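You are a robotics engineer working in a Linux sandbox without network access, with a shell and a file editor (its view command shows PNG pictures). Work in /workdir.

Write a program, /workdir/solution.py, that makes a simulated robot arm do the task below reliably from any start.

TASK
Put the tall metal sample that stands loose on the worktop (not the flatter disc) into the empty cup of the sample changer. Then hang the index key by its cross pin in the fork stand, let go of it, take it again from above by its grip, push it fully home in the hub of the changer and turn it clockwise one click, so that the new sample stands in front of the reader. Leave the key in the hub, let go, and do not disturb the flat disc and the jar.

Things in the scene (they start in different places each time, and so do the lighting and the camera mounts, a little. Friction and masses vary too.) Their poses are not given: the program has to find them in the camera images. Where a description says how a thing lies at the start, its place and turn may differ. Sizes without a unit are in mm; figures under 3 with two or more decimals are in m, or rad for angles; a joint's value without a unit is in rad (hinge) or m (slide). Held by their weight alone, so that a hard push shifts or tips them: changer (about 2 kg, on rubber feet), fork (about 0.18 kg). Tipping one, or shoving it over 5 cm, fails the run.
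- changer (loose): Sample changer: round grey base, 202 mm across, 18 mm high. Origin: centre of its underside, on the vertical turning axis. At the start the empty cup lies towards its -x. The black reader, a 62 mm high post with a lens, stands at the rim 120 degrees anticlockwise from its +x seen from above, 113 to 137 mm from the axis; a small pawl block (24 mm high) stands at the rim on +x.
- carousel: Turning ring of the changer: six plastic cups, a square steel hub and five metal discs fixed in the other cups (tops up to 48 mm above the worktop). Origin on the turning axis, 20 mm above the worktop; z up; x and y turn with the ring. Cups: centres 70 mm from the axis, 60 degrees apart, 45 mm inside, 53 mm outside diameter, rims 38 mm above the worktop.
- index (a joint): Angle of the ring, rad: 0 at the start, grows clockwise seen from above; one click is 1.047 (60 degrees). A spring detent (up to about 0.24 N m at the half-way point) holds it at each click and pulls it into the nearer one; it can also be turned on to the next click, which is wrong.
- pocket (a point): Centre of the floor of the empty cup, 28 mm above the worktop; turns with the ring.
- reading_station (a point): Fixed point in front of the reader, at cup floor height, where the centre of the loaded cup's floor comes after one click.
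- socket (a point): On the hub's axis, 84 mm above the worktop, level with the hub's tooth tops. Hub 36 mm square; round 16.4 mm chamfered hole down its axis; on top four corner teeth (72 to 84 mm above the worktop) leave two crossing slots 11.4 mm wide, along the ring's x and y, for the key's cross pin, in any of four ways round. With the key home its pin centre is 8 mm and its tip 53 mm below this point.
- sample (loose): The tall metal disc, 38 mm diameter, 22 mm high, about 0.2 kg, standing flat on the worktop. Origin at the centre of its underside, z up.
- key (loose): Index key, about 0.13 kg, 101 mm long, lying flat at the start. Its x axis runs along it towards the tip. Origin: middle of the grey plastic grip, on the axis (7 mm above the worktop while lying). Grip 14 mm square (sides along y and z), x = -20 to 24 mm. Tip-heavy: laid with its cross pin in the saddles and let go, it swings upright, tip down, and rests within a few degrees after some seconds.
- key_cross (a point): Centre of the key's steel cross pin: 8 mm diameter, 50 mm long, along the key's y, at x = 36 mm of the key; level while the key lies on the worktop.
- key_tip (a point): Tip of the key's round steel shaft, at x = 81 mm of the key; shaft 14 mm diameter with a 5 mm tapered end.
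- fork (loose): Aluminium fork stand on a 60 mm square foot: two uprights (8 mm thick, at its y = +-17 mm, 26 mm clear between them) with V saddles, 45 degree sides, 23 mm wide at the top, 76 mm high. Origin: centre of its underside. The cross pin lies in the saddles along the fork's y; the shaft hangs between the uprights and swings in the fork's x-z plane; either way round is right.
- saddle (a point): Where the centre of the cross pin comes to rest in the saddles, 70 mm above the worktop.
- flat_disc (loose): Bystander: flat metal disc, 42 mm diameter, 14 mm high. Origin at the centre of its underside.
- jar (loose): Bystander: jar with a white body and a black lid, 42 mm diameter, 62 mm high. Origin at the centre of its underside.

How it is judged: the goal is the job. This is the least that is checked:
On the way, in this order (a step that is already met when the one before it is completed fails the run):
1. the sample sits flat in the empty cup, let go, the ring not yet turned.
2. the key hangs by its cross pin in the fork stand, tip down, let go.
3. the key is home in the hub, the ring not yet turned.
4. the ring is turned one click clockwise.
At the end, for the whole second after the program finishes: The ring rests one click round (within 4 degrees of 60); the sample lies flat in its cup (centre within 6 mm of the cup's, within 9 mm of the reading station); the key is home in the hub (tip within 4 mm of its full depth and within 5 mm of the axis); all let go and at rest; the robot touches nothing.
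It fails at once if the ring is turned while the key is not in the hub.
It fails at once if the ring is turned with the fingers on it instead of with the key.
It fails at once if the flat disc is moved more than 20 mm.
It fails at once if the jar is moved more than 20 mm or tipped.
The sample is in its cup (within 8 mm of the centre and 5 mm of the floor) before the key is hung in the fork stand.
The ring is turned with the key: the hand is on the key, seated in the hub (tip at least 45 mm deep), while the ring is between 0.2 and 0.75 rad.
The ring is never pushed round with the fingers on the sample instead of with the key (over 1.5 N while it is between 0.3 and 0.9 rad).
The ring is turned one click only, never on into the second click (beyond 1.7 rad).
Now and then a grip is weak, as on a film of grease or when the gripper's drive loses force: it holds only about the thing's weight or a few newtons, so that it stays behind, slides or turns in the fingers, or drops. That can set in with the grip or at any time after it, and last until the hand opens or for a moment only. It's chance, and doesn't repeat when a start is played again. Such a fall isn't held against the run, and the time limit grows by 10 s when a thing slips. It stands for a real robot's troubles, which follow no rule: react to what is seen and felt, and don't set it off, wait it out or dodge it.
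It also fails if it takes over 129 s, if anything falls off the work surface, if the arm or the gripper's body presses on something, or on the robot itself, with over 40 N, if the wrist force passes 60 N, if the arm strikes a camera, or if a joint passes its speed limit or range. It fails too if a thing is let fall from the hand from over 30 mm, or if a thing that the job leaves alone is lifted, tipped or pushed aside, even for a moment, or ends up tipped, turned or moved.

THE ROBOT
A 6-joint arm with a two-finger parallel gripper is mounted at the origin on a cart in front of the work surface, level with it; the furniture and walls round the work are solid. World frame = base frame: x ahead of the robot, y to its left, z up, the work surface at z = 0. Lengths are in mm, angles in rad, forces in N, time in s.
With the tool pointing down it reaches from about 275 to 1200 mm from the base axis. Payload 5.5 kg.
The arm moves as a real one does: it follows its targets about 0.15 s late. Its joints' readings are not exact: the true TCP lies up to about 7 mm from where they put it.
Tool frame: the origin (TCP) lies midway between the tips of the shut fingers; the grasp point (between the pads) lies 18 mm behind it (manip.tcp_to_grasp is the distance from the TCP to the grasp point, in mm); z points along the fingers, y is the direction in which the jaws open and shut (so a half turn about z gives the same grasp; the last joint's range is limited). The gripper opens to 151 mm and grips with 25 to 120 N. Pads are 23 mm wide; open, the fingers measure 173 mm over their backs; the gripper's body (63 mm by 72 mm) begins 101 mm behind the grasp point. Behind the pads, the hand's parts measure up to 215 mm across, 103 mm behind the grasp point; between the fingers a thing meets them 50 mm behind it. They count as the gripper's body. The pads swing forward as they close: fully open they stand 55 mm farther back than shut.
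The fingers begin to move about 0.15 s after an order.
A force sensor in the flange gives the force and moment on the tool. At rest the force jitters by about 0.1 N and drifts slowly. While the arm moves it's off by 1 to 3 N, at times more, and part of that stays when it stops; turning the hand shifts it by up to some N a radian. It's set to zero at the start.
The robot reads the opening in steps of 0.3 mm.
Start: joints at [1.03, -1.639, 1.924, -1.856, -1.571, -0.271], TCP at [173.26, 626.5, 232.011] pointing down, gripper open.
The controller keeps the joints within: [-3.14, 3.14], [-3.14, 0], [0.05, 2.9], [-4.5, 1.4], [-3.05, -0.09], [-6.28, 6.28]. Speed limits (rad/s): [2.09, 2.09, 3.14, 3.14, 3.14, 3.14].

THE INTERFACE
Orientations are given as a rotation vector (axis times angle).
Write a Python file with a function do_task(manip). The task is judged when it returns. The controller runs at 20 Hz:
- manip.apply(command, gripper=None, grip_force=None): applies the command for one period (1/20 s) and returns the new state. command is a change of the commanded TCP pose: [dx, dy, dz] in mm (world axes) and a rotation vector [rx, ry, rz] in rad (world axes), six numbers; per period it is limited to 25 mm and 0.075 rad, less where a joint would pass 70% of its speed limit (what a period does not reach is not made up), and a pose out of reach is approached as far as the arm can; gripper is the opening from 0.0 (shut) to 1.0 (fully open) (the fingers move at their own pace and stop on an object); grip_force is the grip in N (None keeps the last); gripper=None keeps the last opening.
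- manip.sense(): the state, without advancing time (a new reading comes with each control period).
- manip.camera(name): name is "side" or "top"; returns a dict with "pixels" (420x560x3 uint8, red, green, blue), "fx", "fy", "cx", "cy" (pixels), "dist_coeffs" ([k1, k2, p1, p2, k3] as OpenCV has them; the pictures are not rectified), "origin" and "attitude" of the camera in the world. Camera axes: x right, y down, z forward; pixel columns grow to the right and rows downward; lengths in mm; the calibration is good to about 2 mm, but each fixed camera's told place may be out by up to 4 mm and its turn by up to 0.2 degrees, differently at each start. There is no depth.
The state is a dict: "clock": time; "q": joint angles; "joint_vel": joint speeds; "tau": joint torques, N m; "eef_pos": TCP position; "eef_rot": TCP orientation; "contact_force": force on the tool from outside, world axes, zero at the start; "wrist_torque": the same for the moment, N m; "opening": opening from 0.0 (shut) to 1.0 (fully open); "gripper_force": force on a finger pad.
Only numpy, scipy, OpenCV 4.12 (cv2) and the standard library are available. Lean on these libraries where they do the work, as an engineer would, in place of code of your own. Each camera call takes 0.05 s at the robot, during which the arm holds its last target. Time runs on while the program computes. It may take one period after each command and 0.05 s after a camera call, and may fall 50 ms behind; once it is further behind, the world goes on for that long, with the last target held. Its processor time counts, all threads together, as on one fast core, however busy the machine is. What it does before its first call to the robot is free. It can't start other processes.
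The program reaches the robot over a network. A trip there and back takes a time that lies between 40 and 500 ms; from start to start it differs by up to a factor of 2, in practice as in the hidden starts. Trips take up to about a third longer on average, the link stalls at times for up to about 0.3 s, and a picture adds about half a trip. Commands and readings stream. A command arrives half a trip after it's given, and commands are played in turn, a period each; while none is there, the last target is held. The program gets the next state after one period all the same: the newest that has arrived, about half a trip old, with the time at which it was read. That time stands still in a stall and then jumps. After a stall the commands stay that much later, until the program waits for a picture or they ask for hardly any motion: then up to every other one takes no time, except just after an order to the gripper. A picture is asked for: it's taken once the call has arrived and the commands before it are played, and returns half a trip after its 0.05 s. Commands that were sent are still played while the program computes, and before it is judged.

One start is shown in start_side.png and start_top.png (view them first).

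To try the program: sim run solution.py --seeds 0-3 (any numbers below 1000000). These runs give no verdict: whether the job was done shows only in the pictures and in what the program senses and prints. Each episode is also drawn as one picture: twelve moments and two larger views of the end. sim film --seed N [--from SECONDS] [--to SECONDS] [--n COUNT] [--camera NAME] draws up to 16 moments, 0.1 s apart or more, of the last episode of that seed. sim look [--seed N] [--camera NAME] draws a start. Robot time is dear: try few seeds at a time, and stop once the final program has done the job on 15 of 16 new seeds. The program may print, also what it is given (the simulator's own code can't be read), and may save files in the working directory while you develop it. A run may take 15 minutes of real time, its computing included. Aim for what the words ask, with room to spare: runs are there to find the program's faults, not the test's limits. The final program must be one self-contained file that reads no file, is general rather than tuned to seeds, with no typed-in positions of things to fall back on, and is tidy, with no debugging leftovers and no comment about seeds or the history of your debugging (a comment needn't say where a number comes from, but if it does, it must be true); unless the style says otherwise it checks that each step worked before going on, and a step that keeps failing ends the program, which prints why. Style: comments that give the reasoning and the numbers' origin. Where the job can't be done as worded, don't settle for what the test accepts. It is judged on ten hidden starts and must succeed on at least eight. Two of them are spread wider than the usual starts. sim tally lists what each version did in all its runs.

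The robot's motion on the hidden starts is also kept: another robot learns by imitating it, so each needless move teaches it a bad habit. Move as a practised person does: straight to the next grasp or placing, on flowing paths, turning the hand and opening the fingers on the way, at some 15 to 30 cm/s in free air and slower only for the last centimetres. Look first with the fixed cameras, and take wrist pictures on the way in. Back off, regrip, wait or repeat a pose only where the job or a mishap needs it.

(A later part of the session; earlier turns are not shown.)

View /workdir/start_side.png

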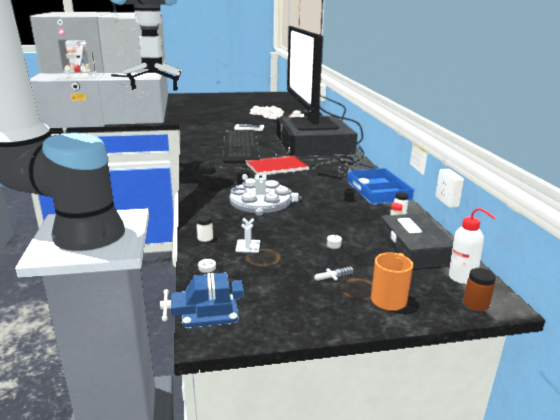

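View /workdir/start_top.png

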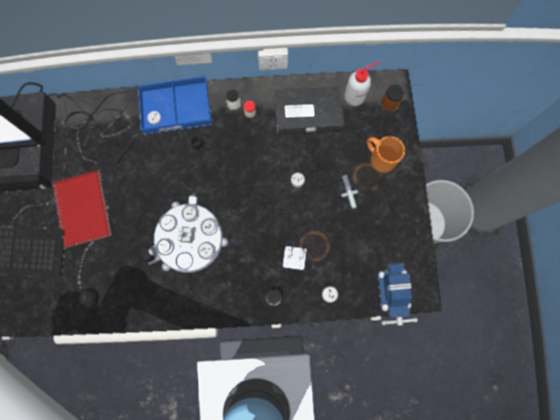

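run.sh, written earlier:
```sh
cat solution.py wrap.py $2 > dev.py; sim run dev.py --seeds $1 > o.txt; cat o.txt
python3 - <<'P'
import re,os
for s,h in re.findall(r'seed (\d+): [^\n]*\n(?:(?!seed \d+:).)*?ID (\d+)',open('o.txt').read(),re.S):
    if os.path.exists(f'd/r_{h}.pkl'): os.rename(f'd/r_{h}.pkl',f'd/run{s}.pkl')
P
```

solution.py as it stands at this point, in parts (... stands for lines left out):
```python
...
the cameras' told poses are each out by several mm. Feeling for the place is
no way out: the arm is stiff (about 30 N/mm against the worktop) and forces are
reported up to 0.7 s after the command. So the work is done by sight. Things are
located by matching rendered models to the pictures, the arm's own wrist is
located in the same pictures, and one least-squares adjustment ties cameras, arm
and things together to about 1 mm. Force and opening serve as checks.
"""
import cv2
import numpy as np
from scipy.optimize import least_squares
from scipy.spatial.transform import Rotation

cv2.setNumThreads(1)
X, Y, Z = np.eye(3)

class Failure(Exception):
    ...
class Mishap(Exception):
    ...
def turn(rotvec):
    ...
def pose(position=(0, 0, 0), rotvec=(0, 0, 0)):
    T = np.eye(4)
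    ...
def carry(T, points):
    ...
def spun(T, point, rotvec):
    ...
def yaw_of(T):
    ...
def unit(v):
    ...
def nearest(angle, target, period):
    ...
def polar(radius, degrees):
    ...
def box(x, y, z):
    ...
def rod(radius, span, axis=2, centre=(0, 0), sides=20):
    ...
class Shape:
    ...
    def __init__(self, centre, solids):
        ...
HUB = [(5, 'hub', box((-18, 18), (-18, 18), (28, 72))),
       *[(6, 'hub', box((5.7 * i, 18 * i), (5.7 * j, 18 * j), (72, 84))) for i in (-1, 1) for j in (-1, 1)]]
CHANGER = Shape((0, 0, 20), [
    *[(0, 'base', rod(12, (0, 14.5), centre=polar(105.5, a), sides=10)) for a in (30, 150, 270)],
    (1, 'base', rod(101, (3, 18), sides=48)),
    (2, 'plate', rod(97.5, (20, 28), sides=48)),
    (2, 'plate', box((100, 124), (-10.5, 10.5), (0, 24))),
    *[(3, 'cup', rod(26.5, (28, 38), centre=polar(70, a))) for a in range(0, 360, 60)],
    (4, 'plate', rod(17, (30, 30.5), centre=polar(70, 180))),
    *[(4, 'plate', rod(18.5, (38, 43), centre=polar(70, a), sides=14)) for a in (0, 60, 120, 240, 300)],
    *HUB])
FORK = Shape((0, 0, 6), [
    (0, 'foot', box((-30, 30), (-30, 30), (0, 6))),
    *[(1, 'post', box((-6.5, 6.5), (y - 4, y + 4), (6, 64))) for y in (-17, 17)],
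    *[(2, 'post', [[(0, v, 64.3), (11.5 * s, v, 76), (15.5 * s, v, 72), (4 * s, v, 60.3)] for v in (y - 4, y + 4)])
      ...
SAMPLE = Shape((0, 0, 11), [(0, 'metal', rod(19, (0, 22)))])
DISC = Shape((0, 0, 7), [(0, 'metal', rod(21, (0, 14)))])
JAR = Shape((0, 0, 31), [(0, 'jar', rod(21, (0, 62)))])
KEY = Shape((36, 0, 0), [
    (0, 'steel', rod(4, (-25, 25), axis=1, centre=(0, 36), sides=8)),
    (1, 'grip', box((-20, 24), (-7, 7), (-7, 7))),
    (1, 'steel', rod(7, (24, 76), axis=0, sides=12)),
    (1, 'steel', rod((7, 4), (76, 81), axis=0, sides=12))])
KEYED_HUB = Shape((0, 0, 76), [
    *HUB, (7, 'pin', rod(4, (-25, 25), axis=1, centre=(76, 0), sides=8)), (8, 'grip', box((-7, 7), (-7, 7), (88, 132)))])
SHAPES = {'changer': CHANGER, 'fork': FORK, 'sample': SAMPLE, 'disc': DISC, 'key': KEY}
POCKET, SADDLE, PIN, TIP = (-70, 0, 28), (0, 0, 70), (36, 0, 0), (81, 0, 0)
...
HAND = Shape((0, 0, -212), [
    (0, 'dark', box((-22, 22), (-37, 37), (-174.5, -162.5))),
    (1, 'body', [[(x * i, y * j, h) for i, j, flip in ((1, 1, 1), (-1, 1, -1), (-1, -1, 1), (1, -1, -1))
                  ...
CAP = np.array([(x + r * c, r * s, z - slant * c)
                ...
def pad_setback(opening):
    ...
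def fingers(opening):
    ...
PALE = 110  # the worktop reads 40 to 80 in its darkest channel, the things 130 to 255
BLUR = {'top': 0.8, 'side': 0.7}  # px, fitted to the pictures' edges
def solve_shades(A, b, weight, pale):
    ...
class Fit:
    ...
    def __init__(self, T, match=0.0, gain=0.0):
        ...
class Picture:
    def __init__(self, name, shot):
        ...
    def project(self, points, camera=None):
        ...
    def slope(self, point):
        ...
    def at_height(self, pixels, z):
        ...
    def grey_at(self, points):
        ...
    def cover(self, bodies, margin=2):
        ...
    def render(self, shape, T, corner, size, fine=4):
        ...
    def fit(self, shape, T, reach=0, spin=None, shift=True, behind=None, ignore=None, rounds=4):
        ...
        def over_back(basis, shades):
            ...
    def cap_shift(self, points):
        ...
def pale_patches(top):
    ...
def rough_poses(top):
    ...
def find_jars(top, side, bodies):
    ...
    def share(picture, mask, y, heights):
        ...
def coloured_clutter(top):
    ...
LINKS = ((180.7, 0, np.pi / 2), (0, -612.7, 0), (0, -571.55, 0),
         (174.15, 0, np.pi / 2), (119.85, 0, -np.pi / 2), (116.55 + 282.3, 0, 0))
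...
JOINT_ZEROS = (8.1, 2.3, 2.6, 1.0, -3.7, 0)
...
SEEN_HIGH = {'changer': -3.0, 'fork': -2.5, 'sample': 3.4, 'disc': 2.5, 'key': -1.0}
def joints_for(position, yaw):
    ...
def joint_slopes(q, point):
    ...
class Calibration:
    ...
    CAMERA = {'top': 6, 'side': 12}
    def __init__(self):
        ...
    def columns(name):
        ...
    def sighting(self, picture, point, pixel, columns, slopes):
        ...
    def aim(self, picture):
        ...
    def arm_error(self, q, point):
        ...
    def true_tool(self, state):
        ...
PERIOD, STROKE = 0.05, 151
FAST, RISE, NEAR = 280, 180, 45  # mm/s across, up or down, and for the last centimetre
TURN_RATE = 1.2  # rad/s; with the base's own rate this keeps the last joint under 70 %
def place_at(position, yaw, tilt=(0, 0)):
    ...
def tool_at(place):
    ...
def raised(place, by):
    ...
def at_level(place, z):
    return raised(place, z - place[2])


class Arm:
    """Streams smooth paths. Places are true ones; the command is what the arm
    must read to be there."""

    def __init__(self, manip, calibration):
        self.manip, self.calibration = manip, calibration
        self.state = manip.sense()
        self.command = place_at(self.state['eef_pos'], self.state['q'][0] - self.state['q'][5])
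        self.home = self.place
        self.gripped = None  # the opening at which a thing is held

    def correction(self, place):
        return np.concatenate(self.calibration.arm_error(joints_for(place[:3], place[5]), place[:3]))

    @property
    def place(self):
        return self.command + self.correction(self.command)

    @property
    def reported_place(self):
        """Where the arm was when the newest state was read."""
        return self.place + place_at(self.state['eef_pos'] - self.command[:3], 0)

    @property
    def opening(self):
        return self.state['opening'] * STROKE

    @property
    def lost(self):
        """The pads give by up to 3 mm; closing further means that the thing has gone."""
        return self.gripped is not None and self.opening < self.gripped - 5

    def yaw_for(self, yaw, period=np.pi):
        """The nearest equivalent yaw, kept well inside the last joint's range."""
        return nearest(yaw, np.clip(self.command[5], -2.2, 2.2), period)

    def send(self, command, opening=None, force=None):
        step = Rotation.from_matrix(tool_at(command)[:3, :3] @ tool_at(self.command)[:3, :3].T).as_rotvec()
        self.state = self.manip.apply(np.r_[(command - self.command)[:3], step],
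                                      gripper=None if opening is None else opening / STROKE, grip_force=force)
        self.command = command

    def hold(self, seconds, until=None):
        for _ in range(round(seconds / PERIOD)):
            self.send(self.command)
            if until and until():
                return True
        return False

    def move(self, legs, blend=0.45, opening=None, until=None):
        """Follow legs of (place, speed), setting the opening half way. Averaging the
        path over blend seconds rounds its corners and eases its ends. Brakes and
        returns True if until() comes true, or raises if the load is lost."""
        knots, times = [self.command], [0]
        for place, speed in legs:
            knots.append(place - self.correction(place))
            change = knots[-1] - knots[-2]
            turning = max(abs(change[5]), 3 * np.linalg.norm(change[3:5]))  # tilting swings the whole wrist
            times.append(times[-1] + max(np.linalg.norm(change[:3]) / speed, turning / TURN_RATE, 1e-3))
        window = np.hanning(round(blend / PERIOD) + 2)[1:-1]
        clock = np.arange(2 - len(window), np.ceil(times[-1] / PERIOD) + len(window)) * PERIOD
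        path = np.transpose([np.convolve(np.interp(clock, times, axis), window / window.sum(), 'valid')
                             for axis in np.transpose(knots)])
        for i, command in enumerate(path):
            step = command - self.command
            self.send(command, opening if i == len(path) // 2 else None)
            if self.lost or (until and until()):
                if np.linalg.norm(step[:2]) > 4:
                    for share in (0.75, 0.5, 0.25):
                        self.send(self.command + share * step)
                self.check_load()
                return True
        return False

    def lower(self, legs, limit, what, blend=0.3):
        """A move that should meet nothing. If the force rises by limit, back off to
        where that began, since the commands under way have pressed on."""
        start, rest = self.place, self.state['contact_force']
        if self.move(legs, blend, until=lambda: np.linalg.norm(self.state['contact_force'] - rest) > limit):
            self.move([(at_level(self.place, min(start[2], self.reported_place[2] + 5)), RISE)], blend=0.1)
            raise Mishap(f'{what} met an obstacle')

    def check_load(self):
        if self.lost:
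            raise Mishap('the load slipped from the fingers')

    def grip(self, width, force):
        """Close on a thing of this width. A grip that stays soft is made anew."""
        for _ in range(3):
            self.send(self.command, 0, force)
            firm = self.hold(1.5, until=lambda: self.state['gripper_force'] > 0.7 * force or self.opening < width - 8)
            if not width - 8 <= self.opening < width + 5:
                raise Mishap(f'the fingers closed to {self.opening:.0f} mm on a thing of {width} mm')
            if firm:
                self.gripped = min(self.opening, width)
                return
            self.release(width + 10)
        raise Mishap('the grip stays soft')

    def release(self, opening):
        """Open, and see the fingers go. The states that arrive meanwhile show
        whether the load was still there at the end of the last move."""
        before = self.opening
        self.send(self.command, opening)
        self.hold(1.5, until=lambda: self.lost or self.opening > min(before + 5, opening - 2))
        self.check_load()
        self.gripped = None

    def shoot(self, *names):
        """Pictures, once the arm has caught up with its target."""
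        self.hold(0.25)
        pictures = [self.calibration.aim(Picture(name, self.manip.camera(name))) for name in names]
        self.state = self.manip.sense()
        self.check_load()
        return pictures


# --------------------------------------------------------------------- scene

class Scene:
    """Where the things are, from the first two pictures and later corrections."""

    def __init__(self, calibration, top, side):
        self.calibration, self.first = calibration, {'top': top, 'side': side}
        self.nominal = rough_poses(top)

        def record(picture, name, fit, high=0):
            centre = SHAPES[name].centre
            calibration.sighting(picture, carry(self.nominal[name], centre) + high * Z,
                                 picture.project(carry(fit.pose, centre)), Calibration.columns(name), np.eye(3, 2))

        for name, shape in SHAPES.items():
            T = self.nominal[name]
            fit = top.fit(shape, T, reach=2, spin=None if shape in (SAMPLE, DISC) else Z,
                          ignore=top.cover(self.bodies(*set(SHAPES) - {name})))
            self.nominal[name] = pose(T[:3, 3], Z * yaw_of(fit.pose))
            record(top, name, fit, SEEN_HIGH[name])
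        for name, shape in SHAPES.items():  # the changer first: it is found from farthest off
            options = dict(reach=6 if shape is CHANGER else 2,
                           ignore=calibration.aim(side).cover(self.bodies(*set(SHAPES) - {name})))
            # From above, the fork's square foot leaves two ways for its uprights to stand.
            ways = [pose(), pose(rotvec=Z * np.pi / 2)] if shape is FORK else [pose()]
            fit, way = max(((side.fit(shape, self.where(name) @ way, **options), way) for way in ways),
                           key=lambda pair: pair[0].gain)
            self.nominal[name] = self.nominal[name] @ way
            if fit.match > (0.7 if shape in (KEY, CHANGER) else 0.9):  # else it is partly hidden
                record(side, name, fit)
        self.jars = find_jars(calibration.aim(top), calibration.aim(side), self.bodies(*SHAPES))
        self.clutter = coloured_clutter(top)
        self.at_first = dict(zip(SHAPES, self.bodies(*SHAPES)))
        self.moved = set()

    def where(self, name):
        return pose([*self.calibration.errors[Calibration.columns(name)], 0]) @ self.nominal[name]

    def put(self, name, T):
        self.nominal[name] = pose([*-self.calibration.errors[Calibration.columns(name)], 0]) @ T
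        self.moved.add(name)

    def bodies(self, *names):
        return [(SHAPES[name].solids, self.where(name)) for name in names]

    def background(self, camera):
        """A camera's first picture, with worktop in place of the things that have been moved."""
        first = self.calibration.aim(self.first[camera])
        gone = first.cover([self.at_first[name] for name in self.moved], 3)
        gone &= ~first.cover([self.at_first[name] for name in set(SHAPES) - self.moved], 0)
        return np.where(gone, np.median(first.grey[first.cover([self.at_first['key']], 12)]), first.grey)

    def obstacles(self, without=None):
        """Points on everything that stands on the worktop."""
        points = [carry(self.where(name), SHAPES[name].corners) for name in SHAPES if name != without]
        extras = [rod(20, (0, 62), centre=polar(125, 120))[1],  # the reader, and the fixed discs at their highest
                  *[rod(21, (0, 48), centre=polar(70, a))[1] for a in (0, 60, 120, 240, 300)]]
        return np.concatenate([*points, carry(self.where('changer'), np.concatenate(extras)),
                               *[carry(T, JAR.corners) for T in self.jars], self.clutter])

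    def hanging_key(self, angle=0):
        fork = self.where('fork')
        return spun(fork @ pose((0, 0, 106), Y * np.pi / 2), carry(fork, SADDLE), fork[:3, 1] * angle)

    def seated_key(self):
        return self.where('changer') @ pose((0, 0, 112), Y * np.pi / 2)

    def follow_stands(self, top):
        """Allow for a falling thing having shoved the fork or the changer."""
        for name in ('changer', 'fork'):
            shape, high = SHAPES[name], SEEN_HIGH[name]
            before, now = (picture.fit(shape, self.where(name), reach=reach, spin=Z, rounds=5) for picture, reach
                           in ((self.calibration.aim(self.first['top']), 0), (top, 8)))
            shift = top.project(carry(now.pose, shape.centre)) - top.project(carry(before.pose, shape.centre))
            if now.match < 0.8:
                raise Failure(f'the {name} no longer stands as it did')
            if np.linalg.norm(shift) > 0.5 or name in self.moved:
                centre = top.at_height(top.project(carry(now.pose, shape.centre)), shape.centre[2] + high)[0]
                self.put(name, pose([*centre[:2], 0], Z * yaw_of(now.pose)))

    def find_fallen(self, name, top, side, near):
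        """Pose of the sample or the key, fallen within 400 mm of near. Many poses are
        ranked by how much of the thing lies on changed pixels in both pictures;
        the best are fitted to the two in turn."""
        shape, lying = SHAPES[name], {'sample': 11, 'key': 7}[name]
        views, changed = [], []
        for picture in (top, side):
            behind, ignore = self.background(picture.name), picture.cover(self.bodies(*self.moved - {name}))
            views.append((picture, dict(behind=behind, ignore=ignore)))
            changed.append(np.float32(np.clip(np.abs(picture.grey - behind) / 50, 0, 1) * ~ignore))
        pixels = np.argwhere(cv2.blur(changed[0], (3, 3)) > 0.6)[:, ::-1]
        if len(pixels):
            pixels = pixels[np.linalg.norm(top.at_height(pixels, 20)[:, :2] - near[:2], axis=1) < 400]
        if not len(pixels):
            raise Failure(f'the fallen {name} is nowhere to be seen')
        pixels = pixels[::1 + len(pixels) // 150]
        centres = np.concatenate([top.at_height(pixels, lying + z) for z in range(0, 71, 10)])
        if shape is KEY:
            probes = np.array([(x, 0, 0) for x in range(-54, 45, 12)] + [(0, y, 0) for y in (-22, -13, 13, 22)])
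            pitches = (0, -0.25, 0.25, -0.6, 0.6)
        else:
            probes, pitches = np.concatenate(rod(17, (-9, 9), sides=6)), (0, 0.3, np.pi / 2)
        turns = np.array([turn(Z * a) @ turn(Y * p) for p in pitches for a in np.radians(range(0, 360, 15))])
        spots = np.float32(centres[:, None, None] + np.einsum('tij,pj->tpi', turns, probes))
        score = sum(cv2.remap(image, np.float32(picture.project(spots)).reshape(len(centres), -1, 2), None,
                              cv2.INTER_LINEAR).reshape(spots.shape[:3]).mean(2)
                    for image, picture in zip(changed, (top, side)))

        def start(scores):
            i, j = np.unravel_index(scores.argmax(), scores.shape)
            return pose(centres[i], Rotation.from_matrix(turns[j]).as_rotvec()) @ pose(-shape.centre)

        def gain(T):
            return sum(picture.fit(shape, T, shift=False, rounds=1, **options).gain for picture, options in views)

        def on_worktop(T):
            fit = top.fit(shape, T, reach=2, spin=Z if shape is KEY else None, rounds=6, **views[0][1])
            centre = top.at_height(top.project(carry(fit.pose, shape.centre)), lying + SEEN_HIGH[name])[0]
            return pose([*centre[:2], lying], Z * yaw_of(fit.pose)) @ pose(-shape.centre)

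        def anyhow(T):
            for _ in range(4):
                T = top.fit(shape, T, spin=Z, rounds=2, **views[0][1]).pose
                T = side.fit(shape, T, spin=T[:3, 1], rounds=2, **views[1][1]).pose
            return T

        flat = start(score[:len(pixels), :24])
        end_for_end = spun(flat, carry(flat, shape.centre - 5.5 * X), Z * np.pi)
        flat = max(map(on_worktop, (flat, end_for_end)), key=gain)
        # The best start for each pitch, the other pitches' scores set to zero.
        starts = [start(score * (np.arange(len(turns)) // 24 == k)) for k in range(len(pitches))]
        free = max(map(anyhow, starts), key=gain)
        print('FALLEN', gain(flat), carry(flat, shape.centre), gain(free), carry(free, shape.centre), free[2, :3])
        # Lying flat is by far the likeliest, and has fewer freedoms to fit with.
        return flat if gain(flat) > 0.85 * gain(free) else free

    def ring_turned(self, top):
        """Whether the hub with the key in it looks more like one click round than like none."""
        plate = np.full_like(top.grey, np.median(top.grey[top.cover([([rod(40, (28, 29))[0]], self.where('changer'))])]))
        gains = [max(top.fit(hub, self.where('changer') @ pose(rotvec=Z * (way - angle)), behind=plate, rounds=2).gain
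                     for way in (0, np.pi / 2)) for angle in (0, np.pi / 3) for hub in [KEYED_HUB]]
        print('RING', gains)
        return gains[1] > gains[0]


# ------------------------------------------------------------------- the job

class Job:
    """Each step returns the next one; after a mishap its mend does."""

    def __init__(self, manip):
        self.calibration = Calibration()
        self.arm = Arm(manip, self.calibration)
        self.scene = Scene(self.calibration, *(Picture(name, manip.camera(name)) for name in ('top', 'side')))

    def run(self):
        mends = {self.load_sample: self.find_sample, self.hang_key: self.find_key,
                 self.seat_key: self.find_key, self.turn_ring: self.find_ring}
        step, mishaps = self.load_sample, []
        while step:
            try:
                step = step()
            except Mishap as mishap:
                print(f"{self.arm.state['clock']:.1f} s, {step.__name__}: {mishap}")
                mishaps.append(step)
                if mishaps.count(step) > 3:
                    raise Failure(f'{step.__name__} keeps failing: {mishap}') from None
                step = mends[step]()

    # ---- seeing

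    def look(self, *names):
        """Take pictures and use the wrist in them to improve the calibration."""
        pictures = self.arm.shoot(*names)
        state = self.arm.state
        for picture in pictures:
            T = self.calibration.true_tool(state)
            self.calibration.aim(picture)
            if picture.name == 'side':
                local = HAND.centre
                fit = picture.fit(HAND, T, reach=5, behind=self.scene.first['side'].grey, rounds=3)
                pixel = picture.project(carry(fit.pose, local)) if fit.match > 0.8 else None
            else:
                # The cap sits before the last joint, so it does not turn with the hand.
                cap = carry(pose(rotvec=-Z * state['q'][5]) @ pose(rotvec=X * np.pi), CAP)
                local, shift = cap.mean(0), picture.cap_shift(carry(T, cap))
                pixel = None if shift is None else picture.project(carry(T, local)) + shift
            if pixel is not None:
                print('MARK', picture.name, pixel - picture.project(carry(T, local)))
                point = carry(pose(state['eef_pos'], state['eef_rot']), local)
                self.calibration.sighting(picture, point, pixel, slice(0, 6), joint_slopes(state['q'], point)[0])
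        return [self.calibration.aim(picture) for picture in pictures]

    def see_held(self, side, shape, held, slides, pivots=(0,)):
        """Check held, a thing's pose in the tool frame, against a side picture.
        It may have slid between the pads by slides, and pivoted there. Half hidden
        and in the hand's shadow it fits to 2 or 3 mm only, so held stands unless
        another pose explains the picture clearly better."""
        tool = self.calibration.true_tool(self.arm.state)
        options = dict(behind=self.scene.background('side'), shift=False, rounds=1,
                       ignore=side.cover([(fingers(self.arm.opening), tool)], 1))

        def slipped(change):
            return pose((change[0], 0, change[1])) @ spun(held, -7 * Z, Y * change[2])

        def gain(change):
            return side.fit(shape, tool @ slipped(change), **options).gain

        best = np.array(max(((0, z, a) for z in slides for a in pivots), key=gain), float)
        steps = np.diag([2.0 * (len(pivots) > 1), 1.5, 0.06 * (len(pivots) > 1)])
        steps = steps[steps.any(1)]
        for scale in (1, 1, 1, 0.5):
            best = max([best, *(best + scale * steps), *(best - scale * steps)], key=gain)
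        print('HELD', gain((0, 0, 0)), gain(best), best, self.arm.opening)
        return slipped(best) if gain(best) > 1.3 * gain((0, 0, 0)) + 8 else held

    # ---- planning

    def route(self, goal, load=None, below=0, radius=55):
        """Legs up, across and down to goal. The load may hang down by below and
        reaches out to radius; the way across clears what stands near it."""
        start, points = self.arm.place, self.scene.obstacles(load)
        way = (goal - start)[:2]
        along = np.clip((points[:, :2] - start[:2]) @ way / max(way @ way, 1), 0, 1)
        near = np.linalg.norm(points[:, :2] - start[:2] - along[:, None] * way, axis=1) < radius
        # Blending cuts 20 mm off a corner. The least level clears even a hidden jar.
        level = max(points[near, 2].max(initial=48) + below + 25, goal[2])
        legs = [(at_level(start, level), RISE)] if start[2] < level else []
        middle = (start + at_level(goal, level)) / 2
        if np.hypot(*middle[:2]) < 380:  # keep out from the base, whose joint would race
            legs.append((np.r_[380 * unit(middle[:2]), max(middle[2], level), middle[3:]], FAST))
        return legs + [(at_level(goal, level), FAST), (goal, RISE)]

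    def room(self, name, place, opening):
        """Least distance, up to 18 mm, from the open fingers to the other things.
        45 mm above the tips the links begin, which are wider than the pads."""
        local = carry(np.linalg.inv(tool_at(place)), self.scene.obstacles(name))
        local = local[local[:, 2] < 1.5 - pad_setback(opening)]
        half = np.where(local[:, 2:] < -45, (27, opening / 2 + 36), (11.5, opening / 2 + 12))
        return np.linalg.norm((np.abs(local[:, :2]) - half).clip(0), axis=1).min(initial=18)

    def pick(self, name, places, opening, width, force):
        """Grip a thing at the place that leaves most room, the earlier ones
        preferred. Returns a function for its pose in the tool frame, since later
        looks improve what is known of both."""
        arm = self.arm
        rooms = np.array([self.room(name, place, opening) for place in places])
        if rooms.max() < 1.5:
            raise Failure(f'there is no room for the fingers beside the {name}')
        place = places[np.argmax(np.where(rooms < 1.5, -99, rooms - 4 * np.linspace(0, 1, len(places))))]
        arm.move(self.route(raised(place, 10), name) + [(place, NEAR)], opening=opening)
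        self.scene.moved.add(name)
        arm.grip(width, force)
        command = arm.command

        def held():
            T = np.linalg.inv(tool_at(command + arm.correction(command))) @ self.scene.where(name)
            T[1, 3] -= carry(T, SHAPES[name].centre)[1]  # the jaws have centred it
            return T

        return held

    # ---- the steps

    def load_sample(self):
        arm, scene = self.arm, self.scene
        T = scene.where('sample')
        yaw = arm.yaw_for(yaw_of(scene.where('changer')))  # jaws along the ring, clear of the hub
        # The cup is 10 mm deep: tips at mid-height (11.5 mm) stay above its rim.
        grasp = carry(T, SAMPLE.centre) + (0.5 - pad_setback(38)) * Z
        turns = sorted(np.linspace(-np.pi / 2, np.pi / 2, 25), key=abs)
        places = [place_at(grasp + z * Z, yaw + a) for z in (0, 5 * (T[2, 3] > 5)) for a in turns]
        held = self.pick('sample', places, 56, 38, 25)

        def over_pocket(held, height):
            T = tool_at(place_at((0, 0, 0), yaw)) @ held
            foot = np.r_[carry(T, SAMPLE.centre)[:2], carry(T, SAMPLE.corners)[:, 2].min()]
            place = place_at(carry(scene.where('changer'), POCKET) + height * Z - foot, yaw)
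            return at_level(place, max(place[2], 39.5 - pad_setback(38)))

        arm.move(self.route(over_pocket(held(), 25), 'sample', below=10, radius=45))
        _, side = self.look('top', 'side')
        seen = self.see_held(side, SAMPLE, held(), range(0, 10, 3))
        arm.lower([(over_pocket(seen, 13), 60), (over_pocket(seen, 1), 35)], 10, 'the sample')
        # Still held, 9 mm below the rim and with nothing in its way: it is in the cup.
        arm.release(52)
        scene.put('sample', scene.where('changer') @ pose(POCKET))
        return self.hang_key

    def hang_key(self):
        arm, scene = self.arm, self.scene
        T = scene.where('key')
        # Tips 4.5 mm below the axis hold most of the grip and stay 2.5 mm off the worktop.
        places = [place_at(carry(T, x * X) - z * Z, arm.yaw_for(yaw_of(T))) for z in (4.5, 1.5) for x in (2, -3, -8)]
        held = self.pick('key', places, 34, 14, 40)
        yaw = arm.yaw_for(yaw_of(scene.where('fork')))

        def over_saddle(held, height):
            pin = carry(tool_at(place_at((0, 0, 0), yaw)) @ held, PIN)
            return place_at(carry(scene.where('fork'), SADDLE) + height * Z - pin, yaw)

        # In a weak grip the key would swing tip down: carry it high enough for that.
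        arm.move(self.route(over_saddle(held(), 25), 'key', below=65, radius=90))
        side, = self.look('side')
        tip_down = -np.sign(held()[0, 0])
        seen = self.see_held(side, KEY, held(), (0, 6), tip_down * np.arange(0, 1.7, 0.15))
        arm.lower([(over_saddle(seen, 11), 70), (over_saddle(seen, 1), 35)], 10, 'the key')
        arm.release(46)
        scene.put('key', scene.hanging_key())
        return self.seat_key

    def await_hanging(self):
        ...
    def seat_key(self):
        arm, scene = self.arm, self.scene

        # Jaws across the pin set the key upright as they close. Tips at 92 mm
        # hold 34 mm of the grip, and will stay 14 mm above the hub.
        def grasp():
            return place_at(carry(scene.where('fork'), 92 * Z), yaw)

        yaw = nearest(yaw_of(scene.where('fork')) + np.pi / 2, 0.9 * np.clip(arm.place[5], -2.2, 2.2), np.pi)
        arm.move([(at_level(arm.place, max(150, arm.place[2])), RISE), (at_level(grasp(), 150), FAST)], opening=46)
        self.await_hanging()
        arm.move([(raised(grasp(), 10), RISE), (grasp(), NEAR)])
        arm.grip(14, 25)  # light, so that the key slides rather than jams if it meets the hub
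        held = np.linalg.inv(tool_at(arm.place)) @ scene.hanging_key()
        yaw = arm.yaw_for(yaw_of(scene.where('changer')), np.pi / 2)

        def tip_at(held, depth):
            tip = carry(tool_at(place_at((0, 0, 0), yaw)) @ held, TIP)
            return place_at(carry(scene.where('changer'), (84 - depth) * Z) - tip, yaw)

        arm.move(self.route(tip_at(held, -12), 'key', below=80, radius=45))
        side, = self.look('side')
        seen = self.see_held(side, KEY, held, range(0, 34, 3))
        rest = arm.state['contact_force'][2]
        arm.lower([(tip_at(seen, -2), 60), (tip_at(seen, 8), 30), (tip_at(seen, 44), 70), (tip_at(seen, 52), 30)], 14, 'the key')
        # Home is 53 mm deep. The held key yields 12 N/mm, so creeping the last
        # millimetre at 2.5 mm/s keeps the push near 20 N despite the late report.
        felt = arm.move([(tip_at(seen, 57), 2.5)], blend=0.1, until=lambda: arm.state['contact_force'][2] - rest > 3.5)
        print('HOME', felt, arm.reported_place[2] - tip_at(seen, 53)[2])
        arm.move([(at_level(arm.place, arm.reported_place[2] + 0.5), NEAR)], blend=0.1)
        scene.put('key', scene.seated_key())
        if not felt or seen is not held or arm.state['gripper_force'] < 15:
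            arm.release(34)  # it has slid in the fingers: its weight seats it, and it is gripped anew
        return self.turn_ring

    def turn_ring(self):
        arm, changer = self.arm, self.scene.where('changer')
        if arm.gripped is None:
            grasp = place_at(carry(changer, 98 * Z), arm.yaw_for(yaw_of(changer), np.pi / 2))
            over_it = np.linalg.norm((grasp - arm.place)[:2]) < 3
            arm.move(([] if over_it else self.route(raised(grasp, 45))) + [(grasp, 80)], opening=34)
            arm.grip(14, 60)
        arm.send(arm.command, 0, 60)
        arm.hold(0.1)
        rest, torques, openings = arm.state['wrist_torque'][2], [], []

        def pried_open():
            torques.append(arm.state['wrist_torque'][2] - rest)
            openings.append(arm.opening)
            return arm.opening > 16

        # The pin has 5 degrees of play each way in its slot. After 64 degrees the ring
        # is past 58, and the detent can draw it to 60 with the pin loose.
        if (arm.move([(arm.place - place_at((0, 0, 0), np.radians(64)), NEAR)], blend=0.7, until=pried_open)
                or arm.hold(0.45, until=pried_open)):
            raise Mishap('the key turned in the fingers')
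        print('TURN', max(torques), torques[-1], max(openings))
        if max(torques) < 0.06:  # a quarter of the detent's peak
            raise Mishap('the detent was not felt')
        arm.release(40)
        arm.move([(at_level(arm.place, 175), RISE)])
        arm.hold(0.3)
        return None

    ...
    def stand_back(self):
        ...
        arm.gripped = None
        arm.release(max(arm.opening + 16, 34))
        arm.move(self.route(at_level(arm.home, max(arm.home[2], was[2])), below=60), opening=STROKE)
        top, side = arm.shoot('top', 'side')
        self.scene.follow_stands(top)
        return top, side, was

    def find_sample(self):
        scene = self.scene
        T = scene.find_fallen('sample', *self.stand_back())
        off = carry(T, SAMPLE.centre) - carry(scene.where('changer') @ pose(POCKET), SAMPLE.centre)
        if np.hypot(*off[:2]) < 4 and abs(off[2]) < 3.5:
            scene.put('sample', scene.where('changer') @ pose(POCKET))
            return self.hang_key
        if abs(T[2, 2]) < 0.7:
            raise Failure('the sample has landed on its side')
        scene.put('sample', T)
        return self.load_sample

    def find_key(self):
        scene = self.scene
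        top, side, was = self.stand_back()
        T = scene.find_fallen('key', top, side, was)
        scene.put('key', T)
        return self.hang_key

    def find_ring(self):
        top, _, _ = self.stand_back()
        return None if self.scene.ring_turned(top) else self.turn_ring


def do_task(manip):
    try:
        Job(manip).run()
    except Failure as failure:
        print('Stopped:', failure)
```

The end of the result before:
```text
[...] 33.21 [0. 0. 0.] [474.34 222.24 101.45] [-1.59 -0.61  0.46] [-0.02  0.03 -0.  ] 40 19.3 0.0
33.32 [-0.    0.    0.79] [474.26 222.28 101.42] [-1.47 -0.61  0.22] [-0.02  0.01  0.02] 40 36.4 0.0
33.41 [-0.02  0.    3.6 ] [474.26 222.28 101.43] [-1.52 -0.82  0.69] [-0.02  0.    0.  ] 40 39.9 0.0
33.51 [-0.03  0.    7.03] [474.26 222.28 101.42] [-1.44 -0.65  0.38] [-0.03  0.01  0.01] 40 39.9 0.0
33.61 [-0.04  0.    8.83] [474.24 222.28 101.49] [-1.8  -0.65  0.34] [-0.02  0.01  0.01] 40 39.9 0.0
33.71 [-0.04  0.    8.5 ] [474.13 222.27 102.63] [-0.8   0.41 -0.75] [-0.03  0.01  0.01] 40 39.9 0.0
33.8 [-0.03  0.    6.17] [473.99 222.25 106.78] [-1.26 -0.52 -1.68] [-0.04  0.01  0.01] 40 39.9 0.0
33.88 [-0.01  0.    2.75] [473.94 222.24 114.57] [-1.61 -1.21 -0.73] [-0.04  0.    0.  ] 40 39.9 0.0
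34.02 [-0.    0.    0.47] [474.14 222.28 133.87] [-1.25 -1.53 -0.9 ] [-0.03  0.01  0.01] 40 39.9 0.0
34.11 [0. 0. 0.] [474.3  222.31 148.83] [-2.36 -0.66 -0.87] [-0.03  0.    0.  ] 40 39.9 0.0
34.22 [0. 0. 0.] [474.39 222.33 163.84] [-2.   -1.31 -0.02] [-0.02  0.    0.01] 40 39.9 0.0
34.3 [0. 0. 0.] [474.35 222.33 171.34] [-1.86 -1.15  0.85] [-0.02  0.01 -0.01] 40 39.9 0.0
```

```bash
cd /workdir; python3 - <<'E'
s=open('solution.py').read()
def rep(a,b):
    global s
    assert s.count(a)==1,a
    s=s.replace(a,b)
def between(a,b,new):
    global s
    i=s.index(a);j=s.index(b,i);s=s[:i]+new+s[j:]
rep("""        self.gripped = None  # the opening at which a thing is held
""","""        self.gripped = None  # the opening at which a thing is held
        self.grip_height = 0
        self.readings = []  # pad force and opening while it is carried
""")
rep("""    def yaw_for(""",'''    @property
    def slid(self):
        """A load at rest in the fingers keeps the pad force within 0.3 N and the
        opening within a step; sliding or turning changes how the pads bear."""
        return len(self.readings) > 1 and bool((np.ptp(self.readings, axis=0) > (0.8, 0.5)).any())

    def yaw_for(''')
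rep("""        self.command = command

""","""        self.command = command
        if self.readings or (self.gripped and self.state['eef_pos'][2] > self.grip_height + 2):
            self.readings.append((self.state['gripper_force'], self.opening))

""")
between("    def lower(","    def check_load",'''    def lower(self, legs):
        """Take the load down where nothing should be in its way. Returns False if
        it slides or meets something; then the arm backs off to above that place,
        since the commands under way have pressed on."""
        start, rest = self.place, self.state['contact_force']
        self.readings = [(self.state['gripper_force'], self.opening)]

        def push():
            return np.linalg.norm(self.state['contact_force'] - rest)

        # Moving puts the force out by up to 3 N. A push changes the pad force too.
        if not self.move(legs, blend=0.3, until=lambda: push() > 10 or (self.slid and push() < 3)):
            return True
        self.move([(at_level(self.place, min(start[2], self.reported_place[2] + 8)), RISE)], blend=0.1)
        return False

''')
rep("self.gripped = min(self.opening, width)\n","self.gripped, self.grip_height = min(self.opening, width), self.command[2]\n")
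rep("""        self.check_load()
        self.gripped = None
""","""        self.check_load()
        self.gripped, self.readings = None, []
""")
between("    def see_held(","    # ---- planning",'''    def see_held(self, side, shape, held, slides, pivots, slid):
        """Check held, a thing's pose in the tool frame, against a side picture. It
        may have gone down between the pads by slides, and turned there by pivots.
        Half hidden and in the hand's shadow it fits to 2 or 3 mm only, so held
        stands unless a slip was felt or the picture clearly shows one."""
        tool = self.calibration.true_tool(self.arm.state)
        hidden = side.cover([(fingers(self.arm.opening), tool), (KEYED_HUB.solids[:1], self.scene.where('changer'))], 1)
        options = dict(behind=self.scene.background('side'), ignore=hidden, shift=False, rounds=1)

        def slipped(change):
            return pose((change[0], 0, change[1])) @ spun(held, -7 * Z, Y * change[2])

        @functools.cache
        def gain(change):
            return side.fit(shape, tool @ slipped(change), **options).gain

        best = max(((0, z, a) for z in slides for a in pivots), key=gain)
        steps = np.diag([2, 1.5, 0.06]) if len(pivots) > 1 else [1.5 * Z]
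        for scale in (1, 1, 1, 0.5):
            best = max((tuple(best + way * scale * step) for step in steps for way in (0, -1, 1)), key=gain)
        print('HELD', slid, gain((0, 0, 0)), gain(best), np.array(best), self.arm.opening)
        return slipped(best) if slid or gain(best) > 1.25 * gain((0, 0, 0)) + 6 else held

''')
rep("import cv2\n","import functools\n\nimport cv2\n")
rep("    # ---- the steps\n",'''    def set_down(self, name, held, legs, slides, pivots=(0,), cameras=('side',)):
        """From just above its target, look at the load and lower it along
        legs(its pose in the tool frame, whether it has slipped). Returns those two."""
        slid = self.arm.slid
        for _ in range(4):
            side = self.look(*cameras)[-1]
            gripped_at = held()
            seen = self.see_held(side, SHAPES[name], gripped_at, slides, pivots, slid or self.arm.slid)
            slid = seen is not gripped_at
            if self.arm.lower(legs(seen, slid)):
                return seen, slid
            print(f'the {name} slid or met something on the way down; looking again')
            slid, cameras = True, ('top', 'side')
        raise Failure(f'the {name} will not go down into its place')

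    # ---- the steps
''')
between("        arm.move(self.route(over_pocket(held(), 25)","        # Still held, 9",'''        def legs(seen, slid):
            # Let go 2 mm above the floor, as 2 mm too deep would make 60 N. After a
            # slip allow for the picture's error, and for at least 6 of the 10 mm gripped.
            spare = max(3, 8 - (seen - held())[2, 3]) if slid else 2
            return [(over_pocket(seen, 14), 60), (over_pocket(seen, min(spare, 8)), 35)]

        arm.move(self.route(over_pocket(held(), 30), 'sample', below=10, radius=45))
        self.set_down('sample', held, legs, range(0, 10, 3), cameras=('top', 'side'))
''')
rep("# Still held, 9 mm below the rim","# Still held, below the rim")
between("        # In a weak grip the key would","        arm.release(46)",'''        def legs(seen, slid):
            above = over_saddle(seen, 14)
            # A key that has swung down must first lift its pin over the saddles' horns.
            rise = [(at_level(arm.place, above[2] + 5), RISE)] if above[2] > arm.place[2] - 5 else []
            return rise + [(above, 70), (over_saddle(seen, 1 + 2 * slid), 35)]

        # In a weak grip the key would swing tip down: carry it high enough for that.
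        arm.move(self.route(over_saddle(held(), 25), 'key', below=65, radius=90))
        self.set_down('key', held, legs, (0, 6), -np.sign(held()[0, 0]) * np.arange(0, 1.7, 0.15))
''')
between("        arm.move(self.route(tip_at(held, -12)","        # Home is 53",'''        def legs(seen, slid):
            # Slowly into the hole's mouth, and slowly again as the pin enters its slot.
            way = [(tip_at(seen, depth), speed) for depth, speed in ((-2, 60), (8, 30), (44, 70), (52 - 3 * slid, 30))]
            return [leg for leg in way[:-1] if leg[0][2] < arm.place[2]] + way[-1:]

        arm.move(self.route(tip_at(held, -12), 'key', below=80, radius=45))
        seen, slid = self.set_down('key', lambda: held, legs, range(0, 34, 3))
        rest = arm.state['contact_force'][2]
''')
rep("if not felt or seen is not held or arm.state['gripper_force'] < 15:","if slid or not felt:")
rep("return arm.opening > 16\n","return arm.opening > 16 or arm.state['gripper_force'] < 12\n")
rep("torques, openings = arm.state['wrist_torque'][2], [], []","torques = arm.state['wrist_torque'][2], []")
rep("            openings.append(arm.opening)\n","");rep(", max(openings))",")")
rep("places = [place_at(carry(T, x * X) - z * Z, arm.yaw_for(yaw_of(T))) for z in (4.5, 1.5) for x in (2, -3, -8)]","places = [place_at(np.maximum(carry(T, x * X) - z * Z, (-np.inf, -np.inf, 2.5)), arm.yaw_for(yaw_of(T)))\n                  for z in (4.5, 1.5) for x in (2, -3, -8)]")
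rep("def find_fallen(self, name, top, side, near):","def find_fallen(self, name, top, side, near, seats):")
rep("""        the best are fitted to the two in turn.\"\"\"""","""        the best are fitted to the two in turn. They compete with seats, the
        (pose, body hiding part of it) in which the thing may have stayed or landed.\"\"\"""")
rep("""        def gain(T):
            return sum(picture.fit(shape, T, shift=False, rounds=1, **options).gain for picture, options in views)
""","""        def gain(T, hidden_by=()):
            return sum(picture.fit(shape, T, shift=False, rounds=1, behind=options['behind'],
                                   ignore=options['ignore'] | picture.cover(hidden_by if picture is side else (), 0)).gain
                       for picture, options in views)
""")
between("        # Lying flat is by far","    def ring_turned","""        print('SEATS', [gain(T, [body]) for T, body in seats])
        # The free fit has the most freedoms to gain with, and the seats are partly hidden.
        choices = [(0.85 * gain(free), free), (gain(flat), flat)] + [(1.3 * gain(T, [body]), T) for T, body in seats]
        return max(choices, key=lambda choice: choice[0])[1]

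""")
between("    def find_sample","    def find_ring",'''    def find_sample(self):
        scene, view = self.scene, self.stand_back()
        in_cup = scene.where('changer') @ pose(POCKET)
        T = scene.find_fallen('sample', *view, [(in_cup, ([np.concatenate(rod(26.5, (0, 1)))], in_cup))])
        scene.put('sample', T)
        off = carry(T, SAMPLE.centre) - carry(in_cup, SAMPLE.centre)
        if np.hypot(*off[:2]) < 4 and abs(off[2]) < 3.5:
            return self.hang_key
        if abs(T[2, 2]) < 0.7:
            raise Failure('the sample has landed on its side')
        return self.load_sample

    def find_key(self):
        arm, scene = self.arm, self.scene
        here = arm.reported_place
        if arm.lost and np.linalg.norm(here[:3] - carry(scene.where('fork'), 120 * Z)) < 30 and self.key_was_hung:
            arm.gripped = None  # the fingers slid off while it was still in the saddles
            arm.release(46)
            return self.seat_key
        view = self.stand_back()
        hanging, seated = scene.hanging_key(), scene.seated_key()
        seats = [(hanging, scene.bodies('fork')[0]), (seated, (KEYED_HUB.solids[:5], scene.where('changer')))]
        T = scene.find_fallen('key', *view, seats[:1 + self.key_was_hung])
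        scene.put('key', T)
        if T is hanging:
            return self.seat_key
        if T is seated:
            return self.turn_ring
        if abs(T[2, 0]) > 0.8:
            raise Failure('the key has landed on end')
        return self.hang_key

''')
rep("""for name in ('top', 'side')))

    def run""","""for name in ('top', 'side')))
        self.key_was_hung = False

    def run""")
rep("""                    break
                return
""","""                    break
                self.key_was_hung = True
                return
""")
open('solution.py','w').write(s)
E
bash run.sh 0,2,3
```

```text
seed 0: ran (36.88 s, 0.13 s of it while the program computed)
  peaks (forces smoothed over 0.04 s; joint_speed as a share of its limit): {'wrist_N': 13.5, 'joint_speed': 0.39}
  printed:
    ID 296891
    MARK top [-0.47 -1.55]
    MARK side [-0.41  0.15]
    HELD False 45.902767181396484 45.902767181396484 [0. 0. 0.] 36.071777188328916
    MARK side [-0.06 -0.02]
    HELD False 112.85761260986328 129.73497009277344 [0.  1.5 0. ] 10.758249336870028
    MARK side [0.14 0.28]
    STIR 24.6333 0
    HANG 143.1870574951172 -0.12000000000000077
    MARK side [-0.29 -0.01]
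    HELD False 197.70953369140625 197.70953369140625 [0. 0. 0.] 12.97318302387268
    HOME True 0.6149407737608357
    TURN 0.37428143983365875 0.05660417180346125
seed 2: ran (34.53 s, 0.22 s of it while the program computed)
  peaks (forces smoothed over 0.04 s; joint_speed as a share of its limit): {'wrist_N': 12.26, 'joint_speed': 0.38}
  printed:
    ID 283660
    MARK top [-1.29 -1.06]
    MARK side [0.11 0.28]
    HELD False 10.849329948425293 10.849329948425293 [0. 0. 0.] 36.071777188328916
    MARK side [-0.31  0.04]
    HELD True 24.05161476135254 46.71534729003906 [-1.    0.    0.09] 10.125411140583553
    MARK side [-0.13  0.29]
    STIR 22.425 0
    HANG 135.54771423339844 0.059999999999999054
    MARK side [-0.32 -0.05]
    HELD False 127.93648529052734 127.93648529052734 [0. 0. 0.] 12.97318302387268
    HOME True 0.7357435808441153
    TURN 0.3098087003401674 0.0062504969306503575
seed 3: ran (35.56 s, 0.2 s of it while the program computed)
  peaks (forces smoothed over 0.04 s; joint_speed as a share of its limit): {'wrist_N': 12.16, 'joint_speed': 0.4}
  printed:
    ID 299143
    MARK top [ 0.37 -0.8 ]
    MARK side [-0.59  0.3 ]
    HELD False 16.971370697021484 16.971370697021484 [0. 0. 0.] 36.071777188328916
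    MARK side [-0.03 -0.19]
    HELD False 70.85724639892578 78.7582015991211 [0. 3. 0.] 10.44183023872679
    MARK side [-0.21  0.18]
    STIR 23.0 0
    HANG 61.136417388916016 -0.06000000000000083
    MARK side [0.14 0.3 ]
    HELD False 133.90313720703125 134.96859741210938 [0. 3. 0.] 12.97318302387268
    HOME True 0.1506514759716282
    TURN 0.31300582442478725 0.02854401046424109
seed 0 drawn, picture: /workdir/pics/film_42_0.png
seed 2 drawn, picture: /workdir/pics/film_42_2.png
seed 3 drawn, picture: /workdir/pics/film_42_3.png
3 run
```

```bash
cd /workdir; python3 - <<'E'
s=open('solution.py').read()
s=s.replace("""best = max((tuple(best + way * scale * step) for step in steps for way in (0, -1, 1)), key=gain)""","""trials = [tuple(best + way * scale * step) for step in steps for way in (0, -1, 1)]
            best = max((trial for trial in trials if trial[1] >= 0), key=gain)  # nothing slides upwards""")
open('solution.py','w').write(s)
E
cat > mkhook.sh <<'E'
cat > hook.py <<F
def _hook(s,g):
    n,delay=$1,$2
    if g==0: s.n=getattr(s,'n',0)+1; s.t0=len(s.log)
    if getattr(s,'n',0)==n:
        k=len(s.log)-s.t0-int(delay*20)
        if k==0: print('DROP',s.log[-1]['clock']); return s.log[-1]['opening']+5/151
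        if k==${3:-4}: return 0.
    return g
F
E
bash mkhook.sh 1 1.8; bash run.sh 5 hook.py | grep -v MARK;  bash mkhook.sh 2 2.2; bash run.sh 6 hook.py| grep -v MARK; bash mkhook.sh 3 1.8; bash run.sh 7 hook.py| grep -v MARK
```

```text
seed 5: ran (62.77 s, 1.03 s of it while the program computed)
  peaks (forces smoothed over 0.04 s; joint_speed as a share of its limit): {'wrist_N': 12.41, 'joint_speed': 0.38}
  printed:
    ID 274712
    DROP 7.875
    8.8 s, load_sample: the load slipped from the fingers
    FALLEN 978.1012573242188 [ 513.   -273.25   11.  ] 984.3241882324219 [ 512.52 -273.72   11.01] [0.07 0.   1.  ]
    SEATS [-86.68341064453125]
    21.1 s, load_sample: the load slipped from the fingers
    FALLEN 982.4591369628906 [ 512.5  -274.64   11.  ] 995.244140625 [ 512.39 -274.94   10.76] [0.09 0.   1.  ]
    SEATS [-86.61157608032227]
    HELD False 13.18333625793457 39.59613037109375 [0. 9. 0.] 35.75535809018568
    HELD False 159.46273803710938 166.59490966796875 [0.  1.5 0. ] 10.758249336870028
    STIR 50.6833 0
    HANG 35.594234466552734 -0.12000000000000077
    HELD False 95.05917358398438 95.05917358398438 [0. 0. 0.] 12.97318302387268
    HOME True 0.921952553819537
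    TURN 0.2849707058350548 -0.024842486565266088
seed 5 drawn, picture: /workdir/pics/film_43_5.png
1 run
seed 6: ran (25.13 s, 0.88 s of it while the program computed)
  peaks (forces smoothed over 0.04 s; joint_speed as a share of its limit): {'wrist_N': 10.82, 'joint_speed': 0.43}
  printed:
    ID 283376
    HELD False 12.195686340332031 12.195686340332031 [0. 0. 0.] 36.071777188328916
    DROP 16.4833
    17.3 s, hang_key: the load slipped from the fingers
    FALLEN 898.2233276367188 [ 470.68 -139.51    7.  ] 902.5926818847656 [ 470.35 -139.54    7.27] [0.01 0.   1.  ]
    SEATS [-10.866298198699951]
    Stopped: there is no room for the fingers beside the key
seed 6 drawn, picture: /workdir/pics/film_44_6.png
1 run
seed 7: ran (35.78 s, 1.07 s of it while the program computed)
  peaks (forces smoothed over 0.04 s; joint_speed as a share of its limit): {'wrist_N': 11.66, 'joint_speed': 0.39}
  printed:
    ID 300964
    HELD False 24.494272232055664 39.86946105957031 [0. 9. 0.] 36.071777188328916
    HELD False 162.7124786376953 168.94471740722656 [-2.    0.75  0.  ] 10.758249336870028
    STIR 24.2917 0
    HANG 131.85545349121094 -0.06000000000000083
    DROP 27.0
    28.0 s, seat_key: the load slipped from the fingers
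    FALLEN 676.8320617675781 [514.82  27.68   7.  ] 669.6751403808594 [516.16  27.45   6.91] [0.04 0.   1.  ]
    SEATS [-129.87377738952637, -70.98319053649902]
    Stopped: there is no room for the fingers beside the key
seed 7 drawn, picture: /workdir/pics/film_45_7.png
1 run
```

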